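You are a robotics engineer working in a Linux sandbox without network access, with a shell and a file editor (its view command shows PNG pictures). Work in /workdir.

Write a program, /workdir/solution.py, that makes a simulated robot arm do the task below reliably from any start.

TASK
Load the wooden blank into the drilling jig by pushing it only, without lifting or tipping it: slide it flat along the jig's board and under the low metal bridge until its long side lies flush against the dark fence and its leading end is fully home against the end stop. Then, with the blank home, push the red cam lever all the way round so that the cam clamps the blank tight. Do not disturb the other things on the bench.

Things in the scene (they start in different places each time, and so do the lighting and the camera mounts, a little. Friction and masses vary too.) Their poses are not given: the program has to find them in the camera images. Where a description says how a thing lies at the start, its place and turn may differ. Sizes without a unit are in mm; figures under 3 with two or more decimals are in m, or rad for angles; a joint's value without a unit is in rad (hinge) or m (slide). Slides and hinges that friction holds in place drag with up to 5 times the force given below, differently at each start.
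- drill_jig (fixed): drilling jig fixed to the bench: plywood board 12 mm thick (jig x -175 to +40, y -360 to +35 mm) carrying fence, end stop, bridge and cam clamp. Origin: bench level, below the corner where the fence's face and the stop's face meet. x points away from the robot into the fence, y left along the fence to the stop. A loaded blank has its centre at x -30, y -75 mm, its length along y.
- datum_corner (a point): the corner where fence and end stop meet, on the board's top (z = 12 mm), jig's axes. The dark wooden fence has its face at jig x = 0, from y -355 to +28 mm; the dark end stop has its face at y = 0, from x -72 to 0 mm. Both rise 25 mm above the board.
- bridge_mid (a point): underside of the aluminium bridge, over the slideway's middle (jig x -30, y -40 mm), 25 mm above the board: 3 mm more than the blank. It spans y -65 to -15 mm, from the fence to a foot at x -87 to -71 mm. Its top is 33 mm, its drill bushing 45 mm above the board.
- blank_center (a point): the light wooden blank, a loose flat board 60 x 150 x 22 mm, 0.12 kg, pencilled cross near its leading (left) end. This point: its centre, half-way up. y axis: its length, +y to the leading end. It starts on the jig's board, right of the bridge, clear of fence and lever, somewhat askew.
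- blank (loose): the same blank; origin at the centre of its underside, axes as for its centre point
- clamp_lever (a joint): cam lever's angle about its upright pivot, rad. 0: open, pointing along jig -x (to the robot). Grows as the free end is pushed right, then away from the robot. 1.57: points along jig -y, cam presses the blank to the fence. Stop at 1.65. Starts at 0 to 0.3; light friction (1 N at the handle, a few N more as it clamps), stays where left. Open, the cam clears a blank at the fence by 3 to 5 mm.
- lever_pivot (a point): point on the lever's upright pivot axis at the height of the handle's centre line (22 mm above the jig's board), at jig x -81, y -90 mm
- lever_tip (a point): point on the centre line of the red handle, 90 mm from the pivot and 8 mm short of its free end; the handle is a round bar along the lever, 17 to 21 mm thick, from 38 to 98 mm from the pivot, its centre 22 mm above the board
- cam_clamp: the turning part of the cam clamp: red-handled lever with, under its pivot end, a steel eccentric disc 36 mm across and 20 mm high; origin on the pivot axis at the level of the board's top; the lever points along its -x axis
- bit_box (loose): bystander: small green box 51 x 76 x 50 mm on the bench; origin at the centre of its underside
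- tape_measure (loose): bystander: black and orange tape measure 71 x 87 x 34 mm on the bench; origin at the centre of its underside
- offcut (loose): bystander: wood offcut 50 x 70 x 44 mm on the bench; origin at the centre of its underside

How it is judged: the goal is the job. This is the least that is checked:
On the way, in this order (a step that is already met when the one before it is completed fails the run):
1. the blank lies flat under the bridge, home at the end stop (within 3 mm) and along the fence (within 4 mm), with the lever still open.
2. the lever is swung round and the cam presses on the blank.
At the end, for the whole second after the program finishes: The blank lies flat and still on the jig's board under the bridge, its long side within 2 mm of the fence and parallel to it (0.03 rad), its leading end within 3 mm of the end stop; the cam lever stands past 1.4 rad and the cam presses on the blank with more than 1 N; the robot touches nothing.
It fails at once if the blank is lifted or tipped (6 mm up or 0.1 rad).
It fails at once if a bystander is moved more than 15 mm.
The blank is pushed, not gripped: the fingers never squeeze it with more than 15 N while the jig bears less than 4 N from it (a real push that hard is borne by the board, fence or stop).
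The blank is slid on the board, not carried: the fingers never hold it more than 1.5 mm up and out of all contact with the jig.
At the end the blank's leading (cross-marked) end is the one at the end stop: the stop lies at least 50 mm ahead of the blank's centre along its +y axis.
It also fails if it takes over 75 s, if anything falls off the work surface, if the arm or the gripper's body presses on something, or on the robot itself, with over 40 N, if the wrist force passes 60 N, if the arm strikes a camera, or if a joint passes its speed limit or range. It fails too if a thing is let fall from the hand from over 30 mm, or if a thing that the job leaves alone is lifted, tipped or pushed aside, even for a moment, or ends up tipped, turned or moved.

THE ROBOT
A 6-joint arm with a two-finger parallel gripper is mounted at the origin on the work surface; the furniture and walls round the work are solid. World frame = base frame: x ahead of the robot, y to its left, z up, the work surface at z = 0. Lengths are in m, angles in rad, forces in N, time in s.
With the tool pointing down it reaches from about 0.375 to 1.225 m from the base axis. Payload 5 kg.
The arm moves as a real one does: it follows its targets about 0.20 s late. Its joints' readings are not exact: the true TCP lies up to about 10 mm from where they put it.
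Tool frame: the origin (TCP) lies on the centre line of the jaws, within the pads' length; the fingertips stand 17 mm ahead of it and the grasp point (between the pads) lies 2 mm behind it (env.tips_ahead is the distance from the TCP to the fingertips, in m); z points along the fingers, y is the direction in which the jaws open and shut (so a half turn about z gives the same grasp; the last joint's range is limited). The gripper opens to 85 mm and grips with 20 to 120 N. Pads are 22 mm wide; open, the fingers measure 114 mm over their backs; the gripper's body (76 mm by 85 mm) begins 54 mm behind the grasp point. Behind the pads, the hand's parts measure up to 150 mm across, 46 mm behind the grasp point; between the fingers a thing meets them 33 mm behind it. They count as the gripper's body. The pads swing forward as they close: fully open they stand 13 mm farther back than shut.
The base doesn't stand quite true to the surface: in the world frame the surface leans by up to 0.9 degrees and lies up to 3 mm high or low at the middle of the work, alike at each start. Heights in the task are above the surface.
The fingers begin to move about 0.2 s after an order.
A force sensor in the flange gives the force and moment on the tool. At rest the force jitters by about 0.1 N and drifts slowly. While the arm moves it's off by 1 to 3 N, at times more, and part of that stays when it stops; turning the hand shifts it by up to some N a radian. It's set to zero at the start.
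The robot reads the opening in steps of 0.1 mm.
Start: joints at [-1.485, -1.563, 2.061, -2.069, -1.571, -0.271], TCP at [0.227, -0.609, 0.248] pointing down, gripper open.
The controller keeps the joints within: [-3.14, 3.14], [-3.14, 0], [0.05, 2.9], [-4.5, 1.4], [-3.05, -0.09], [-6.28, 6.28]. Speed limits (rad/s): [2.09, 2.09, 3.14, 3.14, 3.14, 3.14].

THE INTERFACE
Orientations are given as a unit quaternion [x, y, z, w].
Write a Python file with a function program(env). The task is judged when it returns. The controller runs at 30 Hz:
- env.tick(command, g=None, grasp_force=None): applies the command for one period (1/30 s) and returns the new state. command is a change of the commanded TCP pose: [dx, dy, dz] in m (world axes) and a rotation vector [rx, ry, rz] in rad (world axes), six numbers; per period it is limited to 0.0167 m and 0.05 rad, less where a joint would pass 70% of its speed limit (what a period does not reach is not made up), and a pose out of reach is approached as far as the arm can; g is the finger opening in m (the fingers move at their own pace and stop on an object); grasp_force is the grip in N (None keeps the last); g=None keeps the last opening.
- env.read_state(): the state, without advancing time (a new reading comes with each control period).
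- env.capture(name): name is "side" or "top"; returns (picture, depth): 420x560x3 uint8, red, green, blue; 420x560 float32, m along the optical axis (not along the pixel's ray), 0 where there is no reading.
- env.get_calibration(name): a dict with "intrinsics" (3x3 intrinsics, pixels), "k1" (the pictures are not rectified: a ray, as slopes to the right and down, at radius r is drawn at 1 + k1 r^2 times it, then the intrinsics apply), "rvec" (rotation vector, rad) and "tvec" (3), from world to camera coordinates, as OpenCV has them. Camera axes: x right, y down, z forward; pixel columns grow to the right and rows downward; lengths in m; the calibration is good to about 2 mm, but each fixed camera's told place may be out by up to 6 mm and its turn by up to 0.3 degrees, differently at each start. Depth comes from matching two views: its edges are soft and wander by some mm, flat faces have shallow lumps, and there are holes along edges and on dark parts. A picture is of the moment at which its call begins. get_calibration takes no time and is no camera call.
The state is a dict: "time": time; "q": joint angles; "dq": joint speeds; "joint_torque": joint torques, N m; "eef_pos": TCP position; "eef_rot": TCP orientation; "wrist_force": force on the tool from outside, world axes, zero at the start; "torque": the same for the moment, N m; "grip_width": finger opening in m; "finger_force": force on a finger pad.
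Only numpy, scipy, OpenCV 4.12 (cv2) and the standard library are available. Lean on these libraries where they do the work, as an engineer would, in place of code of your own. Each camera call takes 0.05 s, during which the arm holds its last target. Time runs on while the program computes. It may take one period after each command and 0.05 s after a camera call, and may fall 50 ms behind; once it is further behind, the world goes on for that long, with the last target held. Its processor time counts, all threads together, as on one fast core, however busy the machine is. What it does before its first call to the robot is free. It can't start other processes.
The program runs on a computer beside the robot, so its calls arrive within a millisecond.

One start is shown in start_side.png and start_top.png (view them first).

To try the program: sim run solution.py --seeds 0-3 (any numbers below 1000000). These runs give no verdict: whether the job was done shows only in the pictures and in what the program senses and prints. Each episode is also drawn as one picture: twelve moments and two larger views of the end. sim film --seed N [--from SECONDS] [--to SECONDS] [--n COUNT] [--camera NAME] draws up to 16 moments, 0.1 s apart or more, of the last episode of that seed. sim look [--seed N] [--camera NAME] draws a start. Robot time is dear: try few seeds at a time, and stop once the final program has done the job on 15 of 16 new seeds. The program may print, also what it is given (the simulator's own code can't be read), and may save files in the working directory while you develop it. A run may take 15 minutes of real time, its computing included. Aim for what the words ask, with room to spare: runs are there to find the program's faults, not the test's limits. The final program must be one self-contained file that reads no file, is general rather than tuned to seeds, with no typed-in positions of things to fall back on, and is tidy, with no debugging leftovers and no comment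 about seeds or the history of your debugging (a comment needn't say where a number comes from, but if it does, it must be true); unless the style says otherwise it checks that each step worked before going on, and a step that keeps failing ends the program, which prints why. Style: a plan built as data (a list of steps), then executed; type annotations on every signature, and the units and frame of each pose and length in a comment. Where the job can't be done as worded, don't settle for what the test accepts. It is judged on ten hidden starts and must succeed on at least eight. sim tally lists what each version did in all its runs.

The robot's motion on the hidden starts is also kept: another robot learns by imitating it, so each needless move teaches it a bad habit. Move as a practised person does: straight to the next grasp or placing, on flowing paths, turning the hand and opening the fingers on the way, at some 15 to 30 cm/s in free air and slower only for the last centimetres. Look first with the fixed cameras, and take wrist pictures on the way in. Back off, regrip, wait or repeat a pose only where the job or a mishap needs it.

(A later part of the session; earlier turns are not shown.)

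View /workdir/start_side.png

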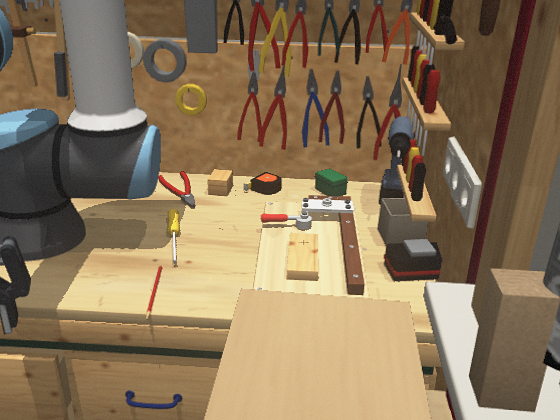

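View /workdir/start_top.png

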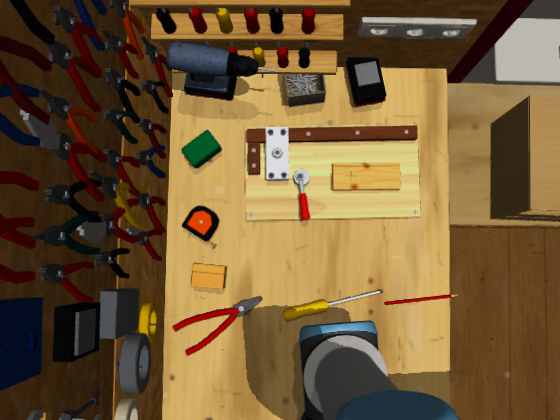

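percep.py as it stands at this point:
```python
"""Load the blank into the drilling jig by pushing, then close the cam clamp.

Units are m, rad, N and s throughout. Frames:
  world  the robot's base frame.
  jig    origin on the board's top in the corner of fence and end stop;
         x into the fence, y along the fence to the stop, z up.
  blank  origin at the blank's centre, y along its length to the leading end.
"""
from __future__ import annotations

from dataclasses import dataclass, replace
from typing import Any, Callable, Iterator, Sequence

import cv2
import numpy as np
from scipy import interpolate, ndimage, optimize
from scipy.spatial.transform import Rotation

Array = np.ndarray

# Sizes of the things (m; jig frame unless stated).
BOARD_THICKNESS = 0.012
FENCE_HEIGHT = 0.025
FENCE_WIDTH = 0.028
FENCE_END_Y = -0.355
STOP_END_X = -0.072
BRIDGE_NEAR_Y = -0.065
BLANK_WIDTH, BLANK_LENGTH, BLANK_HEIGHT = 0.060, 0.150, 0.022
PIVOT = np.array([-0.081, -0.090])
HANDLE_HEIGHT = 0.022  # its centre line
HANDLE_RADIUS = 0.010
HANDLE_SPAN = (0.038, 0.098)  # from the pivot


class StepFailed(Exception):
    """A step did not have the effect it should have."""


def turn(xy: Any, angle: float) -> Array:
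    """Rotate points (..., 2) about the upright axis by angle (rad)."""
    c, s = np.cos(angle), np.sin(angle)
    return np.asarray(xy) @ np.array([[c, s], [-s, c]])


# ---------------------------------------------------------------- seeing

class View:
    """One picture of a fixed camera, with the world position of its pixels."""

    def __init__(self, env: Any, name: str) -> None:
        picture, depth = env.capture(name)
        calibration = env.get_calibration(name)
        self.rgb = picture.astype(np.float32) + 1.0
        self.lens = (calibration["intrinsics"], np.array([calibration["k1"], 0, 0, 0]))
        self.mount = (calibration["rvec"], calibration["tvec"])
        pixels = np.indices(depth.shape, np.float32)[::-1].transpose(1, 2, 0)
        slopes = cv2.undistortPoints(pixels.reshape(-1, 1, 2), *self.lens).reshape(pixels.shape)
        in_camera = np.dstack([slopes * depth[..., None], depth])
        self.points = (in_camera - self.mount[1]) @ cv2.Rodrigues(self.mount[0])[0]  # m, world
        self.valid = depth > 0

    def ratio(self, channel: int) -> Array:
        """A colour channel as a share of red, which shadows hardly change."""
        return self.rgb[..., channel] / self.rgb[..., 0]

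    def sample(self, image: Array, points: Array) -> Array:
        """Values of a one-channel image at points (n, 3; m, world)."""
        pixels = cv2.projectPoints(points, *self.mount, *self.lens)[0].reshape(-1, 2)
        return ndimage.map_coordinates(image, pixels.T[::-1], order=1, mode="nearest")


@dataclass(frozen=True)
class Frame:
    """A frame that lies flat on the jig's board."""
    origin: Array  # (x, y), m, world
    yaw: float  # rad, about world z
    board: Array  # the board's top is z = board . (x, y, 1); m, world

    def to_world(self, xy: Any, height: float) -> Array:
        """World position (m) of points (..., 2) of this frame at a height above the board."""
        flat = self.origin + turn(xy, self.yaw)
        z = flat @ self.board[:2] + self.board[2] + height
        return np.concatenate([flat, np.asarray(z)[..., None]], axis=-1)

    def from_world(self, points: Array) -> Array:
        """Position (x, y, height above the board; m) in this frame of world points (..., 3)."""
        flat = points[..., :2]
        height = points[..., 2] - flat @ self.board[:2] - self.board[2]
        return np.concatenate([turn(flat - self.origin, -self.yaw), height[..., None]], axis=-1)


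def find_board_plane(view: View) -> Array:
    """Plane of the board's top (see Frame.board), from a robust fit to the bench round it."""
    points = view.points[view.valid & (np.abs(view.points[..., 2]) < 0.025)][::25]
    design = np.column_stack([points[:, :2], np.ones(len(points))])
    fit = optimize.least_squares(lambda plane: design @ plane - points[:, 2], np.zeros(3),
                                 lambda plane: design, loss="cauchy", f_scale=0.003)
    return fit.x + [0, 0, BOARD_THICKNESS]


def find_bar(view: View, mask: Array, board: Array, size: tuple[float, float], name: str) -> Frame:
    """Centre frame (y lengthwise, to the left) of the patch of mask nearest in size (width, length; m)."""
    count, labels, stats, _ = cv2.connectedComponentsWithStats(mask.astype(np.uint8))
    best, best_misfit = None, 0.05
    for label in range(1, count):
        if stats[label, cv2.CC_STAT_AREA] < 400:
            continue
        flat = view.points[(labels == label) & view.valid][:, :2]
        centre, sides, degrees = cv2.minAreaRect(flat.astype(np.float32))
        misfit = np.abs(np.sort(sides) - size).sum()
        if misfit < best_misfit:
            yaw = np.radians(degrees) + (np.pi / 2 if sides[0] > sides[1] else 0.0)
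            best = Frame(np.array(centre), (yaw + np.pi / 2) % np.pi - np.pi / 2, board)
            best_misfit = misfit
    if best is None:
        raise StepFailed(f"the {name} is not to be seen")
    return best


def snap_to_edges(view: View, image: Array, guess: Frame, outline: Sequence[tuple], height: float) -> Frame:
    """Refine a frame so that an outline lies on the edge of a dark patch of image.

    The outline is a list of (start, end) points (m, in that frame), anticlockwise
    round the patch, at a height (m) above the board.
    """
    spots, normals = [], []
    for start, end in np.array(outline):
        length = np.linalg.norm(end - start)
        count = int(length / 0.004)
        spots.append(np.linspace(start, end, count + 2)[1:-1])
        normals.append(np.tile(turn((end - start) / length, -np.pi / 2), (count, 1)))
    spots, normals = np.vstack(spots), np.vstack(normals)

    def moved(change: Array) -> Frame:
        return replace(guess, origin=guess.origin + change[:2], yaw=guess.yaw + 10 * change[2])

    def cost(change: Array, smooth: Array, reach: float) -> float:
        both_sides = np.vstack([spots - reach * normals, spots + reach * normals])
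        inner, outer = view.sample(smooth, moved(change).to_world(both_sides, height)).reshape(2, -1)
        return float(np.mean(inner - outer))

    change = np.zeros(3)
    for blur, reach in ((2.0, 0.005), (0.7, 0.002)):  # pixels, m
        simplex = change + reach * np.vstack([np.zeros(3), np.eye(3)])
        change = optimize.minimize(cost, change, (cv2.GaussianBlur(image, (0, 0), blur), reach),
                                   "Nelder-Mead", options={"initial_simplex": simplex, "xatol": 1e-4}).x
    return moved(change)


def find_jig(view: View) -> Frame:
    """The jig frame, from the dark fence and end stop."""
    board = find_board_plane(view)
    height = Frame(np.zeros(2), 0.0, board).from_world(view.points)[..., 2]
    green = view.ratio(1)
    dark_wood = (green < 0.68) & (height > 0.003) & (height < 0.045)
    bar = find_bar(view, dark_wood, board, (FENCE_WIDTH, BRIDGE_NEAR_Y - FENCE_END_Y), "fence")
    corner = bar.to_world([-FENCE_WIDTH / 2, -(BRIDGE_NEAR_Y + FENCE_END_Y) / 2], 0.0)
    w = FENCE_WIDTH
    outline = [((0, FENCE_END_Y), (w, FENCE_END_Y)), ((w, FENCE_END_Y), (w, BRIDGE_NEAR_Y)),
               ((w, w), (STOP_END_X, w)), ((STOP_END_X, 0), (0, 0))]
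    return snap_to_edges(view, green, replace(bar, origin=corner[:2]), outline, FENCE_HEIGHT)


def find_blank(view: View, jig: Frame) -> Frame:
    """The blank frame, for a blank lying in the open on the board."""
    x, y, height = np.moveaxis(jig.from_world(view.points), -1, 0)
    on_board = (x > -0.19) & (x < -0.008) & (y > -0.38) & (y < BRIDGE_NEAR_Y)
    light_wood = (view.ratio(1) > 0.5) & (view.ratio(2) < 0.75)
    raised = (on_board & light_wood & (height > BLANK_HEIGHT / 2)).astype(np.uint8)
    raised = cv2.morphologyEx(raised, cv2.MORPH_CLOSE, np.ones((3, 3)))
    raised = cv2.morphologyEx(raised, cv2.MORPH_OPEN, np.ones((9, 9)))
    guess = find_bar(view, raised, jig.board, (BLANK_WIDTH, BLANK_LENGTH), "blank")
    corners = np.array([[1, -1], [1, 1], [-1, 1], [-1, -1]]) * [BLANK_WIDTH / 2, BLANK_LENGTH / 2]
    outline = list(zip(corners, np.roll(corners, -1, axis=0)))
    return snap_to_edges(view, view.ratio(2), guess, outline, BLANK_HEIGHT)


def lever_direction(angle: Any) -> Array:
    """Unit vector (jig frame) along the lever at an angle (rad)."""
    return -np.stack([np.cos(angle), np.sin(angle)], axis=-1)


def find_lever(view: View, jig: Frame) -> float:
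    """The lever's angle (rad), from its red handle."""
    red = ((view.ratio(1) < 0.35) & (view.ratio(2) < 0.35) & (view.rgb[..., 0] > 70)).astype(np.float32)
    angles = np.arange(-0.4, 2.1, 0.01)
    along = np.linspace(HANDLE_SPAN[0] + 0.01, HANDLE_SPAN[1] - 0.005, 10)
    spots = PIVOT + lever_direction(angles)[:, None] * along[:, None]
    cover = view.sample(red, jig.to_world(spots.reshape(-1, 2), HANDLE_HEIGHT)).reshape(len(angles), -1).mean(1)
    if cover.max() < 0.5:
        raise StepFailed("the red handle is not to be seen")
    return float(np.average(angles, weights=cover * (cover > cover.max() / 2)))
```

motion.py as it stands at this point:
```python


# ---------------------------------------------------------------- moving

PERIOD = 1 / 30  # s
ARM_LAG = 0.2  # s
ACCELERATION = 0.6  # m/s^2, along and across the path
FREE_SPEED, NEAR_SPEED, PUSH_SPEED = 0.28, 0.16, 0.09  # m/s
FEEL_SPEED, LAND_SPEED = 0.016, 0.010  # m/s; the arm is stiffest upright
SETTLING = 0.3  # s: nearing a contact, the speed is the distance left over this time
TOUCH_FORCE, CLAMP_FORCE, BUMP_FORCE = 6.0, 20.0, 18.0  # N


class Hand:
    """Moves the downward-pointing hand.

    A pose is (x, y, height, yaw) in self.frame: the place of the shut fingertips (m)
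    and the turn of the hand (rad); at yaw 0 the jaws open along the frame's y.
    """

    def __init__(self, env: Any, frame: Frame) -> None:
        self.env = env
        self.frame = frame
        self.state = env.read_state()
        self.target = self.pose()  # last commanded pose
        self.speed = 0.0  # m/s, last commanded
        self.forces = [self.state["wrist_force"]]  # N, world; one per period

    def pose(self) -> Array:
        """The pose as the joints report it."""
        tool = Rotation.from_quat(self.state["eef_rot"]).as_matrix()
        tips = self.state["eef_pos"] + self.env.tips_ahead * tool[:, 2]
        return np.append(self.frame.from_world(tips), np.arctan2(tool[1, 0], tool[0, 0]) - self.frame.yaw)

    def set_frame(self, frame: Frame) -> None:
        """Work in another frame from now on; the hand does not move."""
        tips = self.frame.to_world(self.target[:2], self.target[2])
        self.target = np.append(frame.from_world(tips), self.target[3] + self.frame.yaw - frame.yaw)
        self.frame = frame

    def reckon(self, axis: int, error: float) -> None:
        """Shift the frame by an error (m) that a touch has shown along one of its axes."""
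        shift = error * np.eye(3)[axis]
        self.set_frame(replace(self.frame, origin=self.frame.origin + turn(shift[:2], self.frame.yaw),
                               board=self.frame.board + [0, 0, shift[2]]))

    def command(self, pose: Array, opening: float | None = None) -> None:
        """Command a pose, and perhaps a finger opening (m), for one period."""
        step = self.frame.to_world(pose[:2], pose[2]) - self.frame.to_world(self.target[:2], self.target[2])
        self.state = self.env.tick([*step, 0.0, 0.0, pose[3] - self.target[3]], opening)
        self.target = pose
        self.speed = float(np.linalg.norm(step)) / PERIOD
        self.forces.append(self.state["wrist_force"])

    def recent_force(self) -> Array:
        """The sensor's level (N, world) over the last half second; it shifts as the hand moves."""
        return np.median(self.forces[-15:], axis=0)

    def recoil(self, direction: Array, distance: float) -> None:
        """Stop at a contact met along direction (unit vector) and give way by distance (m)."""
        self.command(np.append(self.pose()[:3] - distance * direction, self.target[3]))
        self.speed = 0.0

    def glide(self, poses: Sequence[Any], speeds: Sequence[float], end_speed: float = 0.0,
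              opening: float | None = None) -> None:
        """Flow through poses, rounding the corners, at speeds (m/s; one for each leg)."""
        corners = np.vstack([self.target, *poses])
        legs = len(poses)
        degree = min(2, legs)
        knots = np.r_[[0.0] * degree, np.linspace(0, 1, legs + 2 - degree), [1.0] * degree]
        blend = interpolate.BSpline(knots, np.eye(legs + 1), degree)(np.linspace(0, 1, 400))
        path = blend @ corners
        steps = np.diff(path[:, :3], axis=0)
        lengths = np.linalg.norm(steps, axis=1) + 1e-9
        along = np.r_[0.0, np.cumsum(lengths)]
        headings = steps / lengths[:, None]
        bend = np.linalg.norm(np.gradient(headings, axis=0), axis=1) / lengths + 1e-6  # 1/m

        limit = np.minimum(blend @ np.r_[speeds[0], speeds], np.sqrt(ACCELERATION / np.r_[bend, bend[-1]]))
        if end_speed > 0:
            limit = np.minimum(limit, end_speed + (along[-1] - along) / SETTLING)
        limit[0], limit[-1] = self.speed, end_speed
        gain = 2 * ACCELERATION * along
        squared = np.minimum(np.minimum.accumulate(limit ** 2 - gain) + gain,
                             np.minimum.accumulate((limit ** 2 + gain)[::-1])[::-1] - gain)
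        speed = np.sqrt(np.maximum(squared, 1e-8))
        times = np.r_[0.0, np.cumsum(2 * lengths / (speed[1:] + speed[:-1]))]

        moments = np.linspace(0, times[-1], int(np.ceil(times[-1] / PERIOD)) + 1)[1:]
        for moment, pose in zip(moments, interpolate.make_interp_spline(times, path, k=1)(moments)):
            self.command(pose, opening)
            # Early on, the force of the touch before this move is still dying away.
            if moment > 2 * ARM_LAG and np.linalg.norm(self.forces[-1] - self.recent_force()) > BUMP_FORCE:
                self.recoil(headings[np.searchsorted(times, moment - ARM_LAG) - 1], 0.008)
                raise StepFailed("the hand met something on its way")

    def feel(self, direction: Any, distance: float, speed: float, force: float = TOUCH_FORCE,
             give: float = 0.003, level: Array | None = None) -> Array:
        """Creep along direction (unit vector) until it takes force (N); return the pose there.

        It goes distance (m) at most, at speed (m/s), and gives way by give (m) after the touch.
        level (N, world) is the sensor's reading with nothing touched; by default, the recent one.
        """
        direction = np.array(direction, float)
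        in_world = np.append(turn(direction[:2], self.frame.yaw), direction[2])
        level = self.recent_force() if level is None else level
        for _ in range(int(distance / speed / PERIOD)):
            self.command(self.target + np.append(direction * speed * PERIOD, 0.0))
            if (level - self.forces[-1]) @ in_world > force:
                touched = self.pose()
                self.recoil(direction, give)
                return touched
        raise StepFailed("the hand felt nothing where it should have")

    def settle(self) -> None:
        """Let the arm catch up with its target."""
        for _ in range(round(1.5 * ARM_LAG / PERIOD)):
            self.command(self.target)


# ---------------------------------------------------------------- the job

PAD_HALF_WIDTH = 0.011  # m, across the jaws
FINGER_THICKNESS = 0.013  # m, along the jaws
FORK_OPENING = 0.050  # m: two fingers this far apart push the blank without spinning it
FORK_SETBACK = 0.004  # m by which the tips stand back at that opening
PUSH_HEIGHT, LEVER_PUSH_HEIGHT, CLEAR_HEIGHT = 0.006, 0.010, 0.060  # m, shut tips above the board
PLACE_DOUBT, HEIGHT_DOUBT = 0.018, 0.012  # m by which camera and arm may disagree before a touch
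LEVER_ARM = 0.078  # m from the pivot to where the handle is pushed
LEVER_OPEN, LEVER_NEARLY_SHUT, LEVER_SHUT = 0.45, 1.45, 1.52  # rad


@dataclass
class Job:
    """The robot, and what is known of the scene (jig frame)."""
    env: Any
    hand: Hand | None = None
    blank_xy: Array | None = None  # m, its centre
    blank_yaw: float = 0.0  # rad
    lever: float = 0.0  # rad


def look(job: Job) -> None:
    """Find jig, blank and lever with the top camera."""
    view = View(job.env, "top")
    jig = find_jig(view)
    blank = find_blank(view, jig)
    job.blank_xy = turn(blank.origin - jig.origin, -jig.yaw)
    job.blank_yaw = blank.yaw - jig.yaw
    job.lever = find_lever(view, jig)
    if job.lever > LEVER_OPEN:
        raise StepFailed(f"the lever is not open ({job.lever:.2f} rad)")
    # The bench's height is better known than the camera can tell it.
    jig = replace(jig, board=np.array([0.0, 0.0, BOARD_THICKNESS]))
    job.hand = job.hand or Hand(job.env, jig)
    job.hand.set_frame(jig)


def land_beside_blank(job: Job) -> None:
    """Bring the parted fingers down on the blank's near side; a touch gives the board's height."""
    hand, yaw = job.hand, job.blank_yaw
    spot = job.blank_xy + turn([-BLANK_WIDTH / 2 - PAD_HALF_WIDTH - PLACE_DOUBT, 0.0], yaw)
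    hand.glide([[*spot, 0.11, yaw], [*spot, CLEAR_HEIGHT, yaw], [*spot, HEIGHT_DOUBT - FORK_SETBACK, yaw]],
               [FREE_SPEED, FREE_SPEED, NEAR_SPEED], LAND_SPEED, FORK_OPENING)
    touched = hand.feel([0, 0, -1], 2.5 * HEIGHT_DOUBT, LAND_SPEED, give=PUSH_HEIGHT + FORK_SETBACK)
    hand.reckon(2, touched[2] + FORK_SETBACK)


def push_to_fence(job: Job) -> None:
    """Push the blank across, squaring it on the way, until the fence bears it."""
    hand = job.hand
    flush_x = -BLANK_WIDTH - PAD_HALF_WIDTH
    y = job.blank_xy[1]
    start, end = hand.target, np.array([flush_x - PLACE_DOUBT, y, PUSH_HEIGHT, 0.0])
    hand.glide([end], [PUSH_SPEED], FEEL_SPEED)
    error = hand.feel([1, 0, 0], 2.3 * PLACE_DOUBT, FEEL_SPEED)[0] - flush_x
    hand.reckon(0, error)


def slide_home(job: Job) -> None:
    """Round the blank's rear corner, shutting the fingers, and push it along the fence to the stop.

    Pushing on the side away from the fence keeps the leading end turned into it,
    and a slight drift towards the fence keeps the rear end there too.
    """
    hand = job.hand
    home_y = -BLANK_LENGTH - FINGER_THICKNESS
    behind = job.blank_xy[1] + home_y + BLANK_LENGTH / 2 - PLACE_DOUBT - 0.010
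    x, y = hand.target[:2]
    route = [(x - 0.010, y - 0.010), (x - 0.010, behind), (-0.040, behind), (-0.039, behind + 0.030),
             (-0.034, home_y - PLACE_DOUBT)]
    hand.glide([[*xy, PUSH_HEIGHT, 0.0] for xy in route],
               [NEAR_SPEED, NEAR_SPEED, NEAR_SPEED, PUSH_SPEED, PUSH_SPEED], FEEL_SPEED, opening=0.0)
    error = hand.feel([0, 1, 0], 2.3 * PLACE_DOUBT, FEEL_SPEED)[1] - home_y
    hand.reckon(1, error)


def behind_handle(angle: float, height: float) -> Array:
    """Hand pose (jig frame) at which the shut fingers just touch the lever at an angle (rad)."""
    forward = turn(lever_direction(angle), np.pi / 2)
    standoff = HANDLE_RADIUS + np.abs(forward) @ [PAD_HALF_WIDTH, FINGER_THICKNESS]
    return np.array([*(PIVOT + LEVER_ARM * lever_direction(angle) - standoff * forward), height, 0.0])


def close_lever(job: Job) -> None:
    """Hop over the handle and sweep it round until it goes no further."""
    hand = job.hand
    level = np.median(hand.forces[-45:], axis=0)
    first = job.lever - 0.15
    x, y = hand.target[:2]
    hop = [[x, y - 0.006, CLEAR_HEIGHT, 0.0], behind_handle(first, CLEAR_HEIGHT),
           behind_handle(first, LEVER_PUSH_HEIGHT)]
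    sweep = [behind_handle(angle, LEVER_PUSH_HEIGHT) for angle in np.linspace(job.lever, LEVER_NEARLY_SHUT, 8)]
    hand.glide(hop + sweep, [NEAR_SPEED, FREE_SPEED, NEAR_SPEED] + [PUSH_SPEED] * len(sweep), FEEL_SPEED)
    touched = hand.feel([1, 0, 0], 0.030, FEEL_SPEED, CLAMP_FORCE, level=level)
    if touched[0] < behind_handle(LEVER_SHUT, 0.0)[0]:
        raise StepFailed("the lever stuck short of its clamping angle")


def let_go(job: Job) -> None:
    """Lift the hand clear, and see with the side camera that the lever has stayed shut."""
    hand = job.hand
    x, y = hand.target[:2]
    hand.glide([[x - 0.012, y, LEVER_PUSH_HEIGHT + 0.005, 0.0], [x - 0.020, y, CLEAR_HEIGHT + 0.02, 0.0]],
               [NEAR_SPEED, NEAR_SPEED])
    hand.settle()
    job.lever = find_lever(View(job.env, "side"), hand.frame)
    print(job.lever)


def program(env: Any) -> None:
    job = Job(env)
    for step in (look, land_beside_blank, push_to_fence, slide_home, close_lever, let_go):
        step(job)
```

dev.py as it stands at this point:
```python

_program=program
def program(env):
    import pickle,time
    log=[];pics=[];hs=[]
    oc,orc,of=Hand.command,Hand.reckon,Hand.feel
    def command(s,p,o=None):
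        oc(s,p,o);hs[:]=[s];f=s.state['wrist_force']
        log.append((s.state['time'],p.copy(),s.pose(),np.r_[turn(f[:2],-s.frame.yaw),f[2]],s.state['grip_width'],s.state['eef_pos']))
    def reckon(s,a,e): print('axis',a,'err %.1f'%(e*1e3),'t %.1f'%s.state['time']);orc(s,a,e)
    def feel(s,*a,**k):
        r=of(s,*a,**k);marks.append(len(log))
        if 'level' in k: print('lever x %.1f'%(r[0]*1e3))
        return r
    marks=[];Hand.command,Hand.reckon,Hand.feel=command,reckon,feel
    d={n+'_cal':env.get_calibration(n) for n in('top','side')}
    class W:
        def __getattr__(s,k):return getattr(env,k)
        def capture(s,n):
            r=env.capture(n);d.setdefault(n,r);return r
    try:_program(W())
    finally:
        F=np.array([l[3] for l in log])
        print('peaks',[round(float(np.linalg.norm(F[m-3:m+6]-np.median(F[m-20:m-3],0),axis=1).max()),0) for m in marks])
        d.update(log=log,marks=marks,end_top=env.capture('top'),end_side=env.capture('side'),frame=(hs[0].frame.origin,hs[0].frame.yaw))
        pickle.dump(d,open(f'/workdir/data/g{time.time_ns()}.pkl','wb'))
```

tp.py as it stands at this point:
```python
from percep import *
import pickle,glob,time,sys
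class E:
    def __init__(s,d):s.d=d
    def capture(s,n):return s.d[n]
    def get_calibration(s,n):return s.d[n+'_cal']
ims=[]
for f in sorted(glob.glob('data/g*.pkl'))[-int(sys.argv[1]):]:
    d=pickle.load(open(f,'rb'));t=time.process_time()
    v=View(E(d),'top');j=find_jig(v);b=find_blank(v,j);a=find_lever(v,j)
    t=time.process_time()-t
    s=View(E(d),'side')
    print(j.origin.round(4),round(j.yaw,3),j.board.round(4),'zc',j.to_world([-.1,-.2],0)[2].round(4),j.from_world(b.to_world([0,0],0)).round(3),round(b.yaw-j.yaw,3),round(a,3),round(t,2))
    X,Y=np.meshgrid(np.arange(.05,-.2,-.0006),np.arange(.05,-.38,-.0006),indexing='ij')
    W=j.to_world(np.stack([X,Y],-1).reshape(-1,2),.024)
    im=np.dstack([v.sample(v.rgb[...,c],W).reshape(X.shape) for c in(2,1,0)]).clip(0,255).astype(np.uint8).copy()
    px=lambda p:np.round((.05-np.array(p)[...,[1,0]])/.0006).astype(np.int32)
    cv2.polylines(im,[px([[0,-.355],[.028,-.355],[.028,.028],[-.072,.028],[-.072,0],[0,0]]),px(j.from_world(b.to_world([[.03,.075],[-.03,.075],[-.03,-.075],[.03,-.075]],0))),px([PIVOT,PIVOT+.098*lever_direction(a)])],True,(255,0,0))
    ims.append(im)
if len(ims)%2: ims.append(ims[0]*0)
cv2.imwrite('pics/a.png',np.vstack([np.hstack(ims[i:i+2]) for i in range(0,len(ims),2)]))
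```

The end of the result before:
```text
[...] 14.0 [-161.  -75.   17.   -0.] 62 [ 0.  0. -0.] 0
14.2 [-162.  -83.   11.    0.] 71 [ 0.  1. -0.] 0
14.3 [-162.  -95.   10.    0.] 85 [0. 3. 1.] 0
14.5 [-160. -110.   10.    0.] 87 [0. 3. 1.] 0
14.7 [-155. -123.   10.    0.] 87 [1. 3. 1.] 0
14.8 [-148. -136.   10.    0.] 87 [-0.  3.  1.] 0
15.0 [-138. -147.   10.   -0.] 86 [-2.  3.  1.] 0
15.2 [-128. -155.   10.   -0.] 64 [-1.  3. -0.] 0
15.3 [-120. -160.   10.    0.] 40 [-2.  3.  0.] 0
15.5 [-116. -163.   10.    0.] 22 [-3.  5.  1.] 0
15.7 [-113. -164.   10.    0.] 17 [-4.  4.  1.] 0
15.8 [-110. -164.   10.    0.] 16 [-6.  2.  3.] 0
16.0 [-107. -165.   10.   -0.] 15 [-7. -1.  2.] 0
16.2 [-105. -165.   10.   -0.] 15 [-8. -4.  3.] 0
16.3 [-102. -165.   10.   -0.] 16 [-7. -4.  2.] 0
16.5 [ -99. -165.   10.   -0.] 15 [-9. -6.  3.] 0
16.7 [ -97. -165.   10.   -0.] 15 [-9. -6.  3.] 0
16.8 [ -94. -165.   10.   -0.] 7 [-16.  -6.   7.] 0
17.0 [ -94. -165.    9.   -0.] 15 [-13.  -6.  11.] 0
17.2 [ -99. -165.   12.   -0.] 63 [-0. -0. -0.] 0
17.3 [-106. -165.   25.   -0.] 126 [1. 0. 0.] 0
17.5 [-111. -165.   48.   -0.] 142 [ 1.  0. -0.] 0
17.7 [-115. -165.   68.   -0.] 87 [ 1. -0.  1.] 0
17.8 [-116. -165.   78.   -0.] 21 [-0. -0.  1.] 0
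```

```bash
cd /workdir; python - <<'E'
p=open('percep.py').read(); m=open('motion.py').read()
p=p[:p.index('def find_lever')]+'''def find_lever(view: View, jig: Frame) -> float:
    """The lever's angle (rad), from where its red handle lies about the pivot."""
    red = view.valid & (view.ratio(1) < 0.35) & (view.ratio(2) < 0.35) & (view.rgb[..., 0] > 70)
    x, y, height = (jig.from_world(view.points[red]) - [*PIVOT, HANDLE_HEIGHT]).T
    handle = (np.hypot(x, y) < LEVER_LENGTH + 0.02) & (x < 0.04) & (y < 0.03) & (np.abs(height) < 0.03)
    if handle.sum() < 30:
        raise StepFailed("the red handle is not to be seen")
    return float(np.arctan2(-np.median(y[handle]), -np.median(x[handle])))
'''
p=p.replace("HANDLE_RADIUS = 0.010\nHANDLE_SPAN = (0.038, 0.098)  # from the pivot","HANDLE_RADIUS = 0.009\nLEVER_LENGTH = 0.098  # from the pivot")
p=p.replace("Callable, Iterator, Sequence","Callable, Sequence")
p=p.replace('''  blank  origin at the blank's centre, y along its length to the leading end.
''','''  blank  origin at the blank's centre, y along its length to the leading end.

The top camera places everything to a centimetre or two. The pushes against fence
and end stop then show by touch where the jig is for the arm, and the lever is
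worked from that.
''')
p=p.replace('''        self.lens = (''','''        self.lens = (''').replace('calibration["tvec"])\n','calibration["tvec"])  # rad, m; world to camera\n')
m=m[:m.index('# ---------------------------------------------------------------- the job')]
m=m.replace("FEEL_SPEED, LAND_SPEED = 0.016, 0.010  # m/s; the arm is stiffest upright","FEEL_SPEED, CLAMP_SPEED = 0.015, 0.008  # m/s; slow, since the arm is stiff and stops late")
m=m.replace("6.0, 20.0, 18.0","6.0, 18.0, 18.0")
a=m.index("    def reckon");b=m.index("    def command")
m=m[:a]+'''    def shift_frame(self, error: Sequence[float]) -> None:
        """Correct the frame by an error (x, y; m, in that frame) that a touch has shown."""
        self.set_frame(replace(self.frame, origin=self.frame.origin + turn(error, self.frame.yaw)))

'''+m[b:]
m=m.replace('''force: float = TOUCH_FORCE,
             give: float = 0.003, level''','''force: float = TOUCH_FORCE,
             level''').replace("It goes distance (m) at most, at speed (m/s), and gives way by give (m) after the touch.","It goes distance (m) at most, at speed (m/s), and eases off after the touch.").replace("self.recoil(direction, give)","self.recoil(direction, 0.004)")
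m=m.replace("(unit vector)","(unit vector, own frame)")
m=m.replace('''"""Flow through poses, rounding the corners, at speeds (m/s; one for each leg)."""''','''"""Flow through poses, rounding the corners, at speeds (m/s; one for each leg).

        With an end_speed (m/s) the move tapers into the feel that follows it.
        The fingers go to opening (m) on the way.
        """''')
m=m.replace("        limit = np.minimum(blend","        # The fastest speeds that keep within the legs' limits and the acceleration.\n        limit = np.minimum(blend")
m+='''# ---------------------------------------------------------------- the job

PAD_HALF_WIDTH = 0.011  # m, across the jaws
FINGER_THICKNESS = 0.013  # m, along the jaws
FORK_OPENING = 0.050  # m: two fingers this far apart push the blank without spinning it
# Heights of the shut fingertips above the board (m). Aiming half-way up the blank
# leaves room both ways for the arm's error.
PUSH_HEIGHT, LEVER_PUSH_HEIGHT, CLEAR_HEIGHT, TRAVEL_HEIGHT = BLANK_HEIGHT / 2, 0.014, 0.065, 0.130
DOUBT = 0.018  # m by which camera and arm may disagree before a touch
LEVER_ARM = 0.078  # m from the pivot to where the handle is pushed
LEVER_OPEN, LEVER_TIGHT, LEVER_NEAR_STOP = 0.45, 1.55, 1.60  # rad
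SIDE_VIEW_DOUBT = 0.25  # rad by which the side camera may misjudge the lever


@dataclass
class Job:
    """The robot, and what is known of the scene (jig frame)."""
    env: Any
    hand: Hand | None = None
    blank_xy: Array | None = None  # m, its centre before it is pushed
    blank_yaw: float = 0.0  # rad
    lever: float = 0.0  # rad, before it is pushed


def look(job: Job) -> str:
    """Find jig, blank and lever with the top camera."""
    view = View(job.env, "top")
    jig = find_jig(view)
    blank = find_blank(view, jig)
    job.blank_xy = turn(blank.origin - jig.origin, -jig.yaw)
    job.blank_yaw = blank.yaw - jig.yaw
    job.lever = find_lever(view, jig)
    if job.lever > LEVER_OPEN:
        raise StepFailed(f"the lever is not open ({job.lever:.2f} rad)")
    # The bench lies at world z = 0 more nearly than the camera can tell.
    jig = replace(jig, board=np.array([0.0, 0.0, BOARD_THICKNESS]))
    job.hand = job.hand or Hand(job.env, jig)
    job.hand.set_frame(jig)
    return (f"blank at jig {np.round(1000 * job.blank_xy)} mm, {job.blank_yaw:+.2f} rad askew; "
            f"lever at {job.lever:.2f} rad")


def push_to_fence(job: Job) -> str:
    """Come down beside the blank and push it across, squaring it, until the fence bears it."""
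    hand, yaw = job.hand, job.blank_yaw
    flush_x = -BLANK_WIDTH - PAD_HALF_WIDTH
    start = job.blank_xy + turn([-BLANK_WIDTH / 2 - PAD_HALF_WIDTH - DOUBT - 0.010, 0.0], yaw)
    end = np.array([flush_x - DOUBT, job.blank_xy[1]])
    hand.glide([[*start, TRAVEL_HEIGHT, yaw], [*start, PUSH_HEIGHT, yaw],
                [*(start + (end - start) / 4), PUSH_HEIGHT, yaw], [*end, PUSH_HEIGHT, 0.0]],
               [FREE_SPEED, NEAR_SPEED, PUSH_SPEED, PUSH_SPEED], FEEL_SPEED, FORK_OPENING)
    error = hand.feel([1, 0, 0], 2.3 * DOUBT, FEEL_SPEED)[0] - flush_x
    hand.shift_frame([error, 0.0])
    return f"fence felt {1000 * error:+.1f} mm from where it was seen"


def slide_home(job: Job) -> str:
    """Round the blank's rear corner, shutting the fingers, and push it along the fence to the stop.

    Pushing off centre, away from the fence, keeps the leading end turned into the fence,
    and a slight drift towards the fence keeps the rear end there too.
    """
    hand = job.hand
    home_y = -BLANK_LENGTH - FINGER_THICKNESS
    behind = job.blank_xy[1] - BLANK_LENGTH / 2 - FINGER_THICKNESS - DOUBT - 0.014
    middle = -BLANK_WIDTH / 2
    x, y = hand.target[:2]
    route = [(x - 0.008, y - 0.010), (x - 0.008, behind), (middle - 0.010, behind),
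             (middle - 0.009, behind + 0.030), (middle - 0.004, home_y - DOUBT)]
    hand.glide([[*xy, PUSH_HEIGHT, 0.0] for xy in route],
               [NEAR_SPEED, NEAR_SPEED, NEAR_SPEED, PUSH_SPEED, PUSH_SPEED], FEEL_SPEED, opening=0.0)
    error = hand.feel([0, 1, 0], 2.3 * DOUBT, FEEL_SPEED)[1] - home_y
    hand.shift_frame([0.0, error])
    return f"end stop felt {1000 * error:+.1f} mm from where it was seen"


def behind_handle(angle: float, height: float = LEVER_PUSH_HEIGHT) -> Array:
    """Hand pose (jig frame; height in m) with the shut fingers just touching the lever at an angle (rad)."""
    forward = turn(lever_direction(angle), np.pi / 2)
    standoff = HANDLE_RADIUS + np.abs(forward) @ [PAD_HALF_WIDTH, FINGER_THICKNESS]
    return np.array([*(PIVOT + LEVER_ARM * lever_direction(angle) - standoff * forward), height, 0.0])


def close_lever(job: Job) -> str:
    """Hop over the handle and sweep it round until it goes no further."""
    hand = job.hand
    level = np.median(hand.forces[-45:], axis=0)
    first = job.lever - 0.17
    x, y = hand.target[:2]
    hop = [[x, y - 0.006, CLEAR_HEIGHT, 0.0], behind_handle(first, CLEAR_HEIGHT), behind_handle(first)]
    sweep = [behind_handle(angle) for angle in np.linspace(job.lever, LEVER_NEAR_STOP, 9)]
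    hand.glide(hop + sweep, [NEAR_SPEED, FREE_SPEED, NEAR_SPEED] + [PUSH_SPEED] * len(sweep), CLAMP_SPEED)
    reached_x = hand.feel([1, 0, 0], 0.015, CLAMP_SPEED, CLAMP_FORCE, level)[0]
    angle = optimize.brentq(lambda a: behind_handle(a)[0] - reached_x, 1.0, 2.1)
    if angle < LEVER_TIGHT:
        raise StepFailed(f"the lever stuck at {angle:.2f} rad")
    return f"lever hard round at about {angle:.2f} rad"


def let_go(job: Job) -> str:
    """Lift the hand clear, and see with the side camera that the lever has stayed shut."""
    hand = job.hand
    x, y = hand.target[:2]
    hand.glide([[x - 0.010, y, LEVER_PUSH_HEIGHT + 0.005, 0.0], [x - 0.018, y, CLEAR_HEIGHT + 0.015, 0.0]],
               [NEAR_SPEED, NEAR_SPEED])
    hand.settle()
    angle = find_lever(View(job.env, "side"), hand.frame)
    if angle < LEVER_TIGHT - SIDE_VIEW_DOUBT:
        raise StepFailed(f"the lever is seen at only {angle:.2f} rad")
    return f"lever seen at {angle:.2f} rad"


def stand_back(job: Job) -> str:
    """After a mishap, take the hand up and out of the top camera's view of the jig."""
    hand = job.hand
    x, y, _, yaw = hand.target
    hand.glide([[x, y, TRAVEL_HEIGHT + 0.04, yaw], [-0.22, FENCE_END_Y - 0.04, TRAVEL_HEIGHT + 0.06, 0.0]],
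               [NEAR_SPEED, FREE_SPEED])
    hand.settle()
    return "clear of the jig"


@dataclass(frozen=True)
class Step:
    """An action that reports its outcome or raises StepFailed, and what to do before a second try."""
    name: str
    action: Callable[[Job], str]
    recovery: tuple[Callable[[Job], str], ...] = ()


PLAN = [
    Step("look", look),
    Step("push the blank to the fence", push_to_fence, (stand_back, look)),
    Step("slide the blank home", slide_home, (stand_back, look, push_to_fence)),
    Step("close the lever", close_lever),
    Step("let go", let_go, (close_lever,)),
]


def program(env: Any) -> None:
    """Carry out the plan; a step that fails twice ends it."""
    job = Job(env)
    for step in PLAN:
        for actions in ((step.action,), (*step.recovery, step.action)):
            try:
                outcomes = [action(job) for action in actions]
            except StepFailed as reason:
                print(f"{step.name}: failed, {reason}")
            else:
                print(f"{step.name}: {outcomes[-1]}")
                break
        else:
            print(f"Giving up: could not {step.name}.")
            return
'''
s=p+m
s=s.replace('''def lever_direction(angle: Any) -> Array:
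    """Unit vector (jig frame) along the lever at an angle (rad)."""
    return -np.stack([np.cos(angle), np.sin(angle)], axis=-1)


''','').replace('''    forward = turn(lever_direction(angle), np.pi / 2)
''','''    outward, forward = turn([[-1.0, 0.0], [0.0, -1.0]], angle)
''').replace("LEVER_ARM * lever_direction(angle)","LEVER_ARM * outward")
open('solution.py','w').write(s)
d=open('dev.py').read()
d=d.replace("oc,orc,of=Hand.command,Hand.reckon,Hand.feel","oc,of=Hand.command,Hand.feel").replace("Hand.command,Hand.reckon,Hand.feel=command,reckon,feel","Hand.command,Hand.feel=command,feel")
d=d.replace("        d.update(","        d['side_end']=env.capture('side');j=Job(env,hs[0]);stand_back(j)\n        d.update(")
open('dev.py','w').write(d)
E
cat > tp.py <<'E'
from solution import *
import pickle,glob,sys
class E:
    def __init__(s,d,k=''):s.d=d;s.k=k
    def capture(s,n):return s.d[s.k+n]
    def get_calibration(s,n):return s.d[n+'_cal']
for f in sorted(glob.glob('data/g*.pkl')):
    d=pickle.load(open(f,'rb'))
    v=View(E(d),'top');j=find_jig(v);print(round(find_lever(v,j),3),end=' ')
    if 'frame' in d: print(find_lever(View(E(d,'end_'),'side'),Frame(*d['frame'],np.array([0,0,.012]))),end='')
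    print()
E
python tp.py; cat solution.py dev.py > t3.py; sim run t3.py --seeds 5-8
```

```text
0.139 
0.193 
0.065 
0.134 
-0.015 
0.226 
0.141 1.6576731137290024
0.064 1.6027555559465625
0.192 1.669901380076879
0.227 seed 5: ran (19.69 s, 0.07 s of it while the program computed)
  peaks (forces smoothed over 0.04 s; joint_speed as a share of its limit): {'wrist_N': 24.27, 'joint_speed': 0.26}
  printed:
    look: blank at jig [-106. -245.] mm, -0.08 rad askew; lever at -0.01 rad
    push the blank to the fence: fence felt +3.0 mm from where it was seen
    slide the blank home: end stop felt -4.5 mm from where it was seen
    close the lever: lever hard round at about 1.67 rad
    let go: lever seen at 1.54 rad
    peaks [27.0, 16.0, 23.0]
seed 6: ran (19.11 s, 0.09 s of it while the program computed)
  peaks (forces smoothed over 0.04 s; joint_speed as a share of its limit): {'wrist_N': 27.14, 'joint_speed': 0.26}
  printed:
    look: blank at jig [ -70. -229.] mm, +0.09 rad askew; lever at 0.18 rad
    push the blank to the fence: fence felt +0.0 mm from where it was seen
    slide the blank home: end stop felt -2.4 mm from where it was seen
    close the lever: lever hard round at about 1.68 rad
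    let go: lever seen at 1.67 rad
    peaks [25.0, 15.0, 22.0]
seed 7: ran (24.05 s, 0.08 s of it while the program computed)
  peaks (forces smoothed over 0.04 s; joint_speed as a share of its limit): {'wrist_N': 28.87, 'joint_speed': 0.25}
  printed:
    look: blank at jig [ -95. -211.] mm, +0.39 rad askew; lever at 0.20 rad
    push the blank to the fence: fence felt +1.6 mm from where it was seen
    slide the blank home: end stop felt -5.0 mm from where it was seen
    close the lever: lever hard round at about 1.68 rad
    let go: failed, the red handle is not to be seen
    let go: failed, the red handle is not to be seen
    Giving up: could not let go.
    peaks [25.0, 15.0, 21.0, 31.0]
seed 8: ran (24.72 s, 0.09 s of it while the program computed)
  peaks (forces smoothed over 0.04 s; joint_speed as a share of its limit): {'wrist_N': 29.18, 'joint_speed': 0.25}
  printed:
    look: blank at jig [ -74. -246.] mm, +0.12 rad askew; lever at 0.03 rad
    push the blank to the fence: fence felt +1.1 mm from where it was seen
    slide the blank home: end stop felt -2.4 mm from where it was seen
    close the lever: lever hard round at about 1.68 rad
    let go: failed, the red handle is not to be seen
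    let go: failed, the red handle is not to be seen
    Giving up: could not let go.
    peaks [26.0, 15.0, 24.0, 32.0]
seed 5 drawn, picture: /workdir/pics/film_15_5.png
seed 6 drawn, picture: /workdir/pics/film_15_6.png
seed 7 drawn, picture: /workdir/pics/film_15_7.png
seed 8 drawn, picture: /workdir/pics/film_15_8.png
4 run
Traceback (most recent call last):
  File "/workdir/tp.py", line 10, in <module>
    if 'frame' in d: print(find_lever(View(E(d,'end_'),'side'),Frame(*d['frame'],np.array([0,0,.012]))),end='')
                           ~~~~~~~~~~^^^^^^^^^^^^^^^^^^^^^^^^^^^^^^^^^^^^^^^^^^^^^^^^^^^^^^^^^^^^^^^^^^
  File "/workdir/solution.py", line 188, in find_lever
    raise StepFailed("the red handle is not to be seen")
solution.StepFailed: the red handle is not to be seen
```

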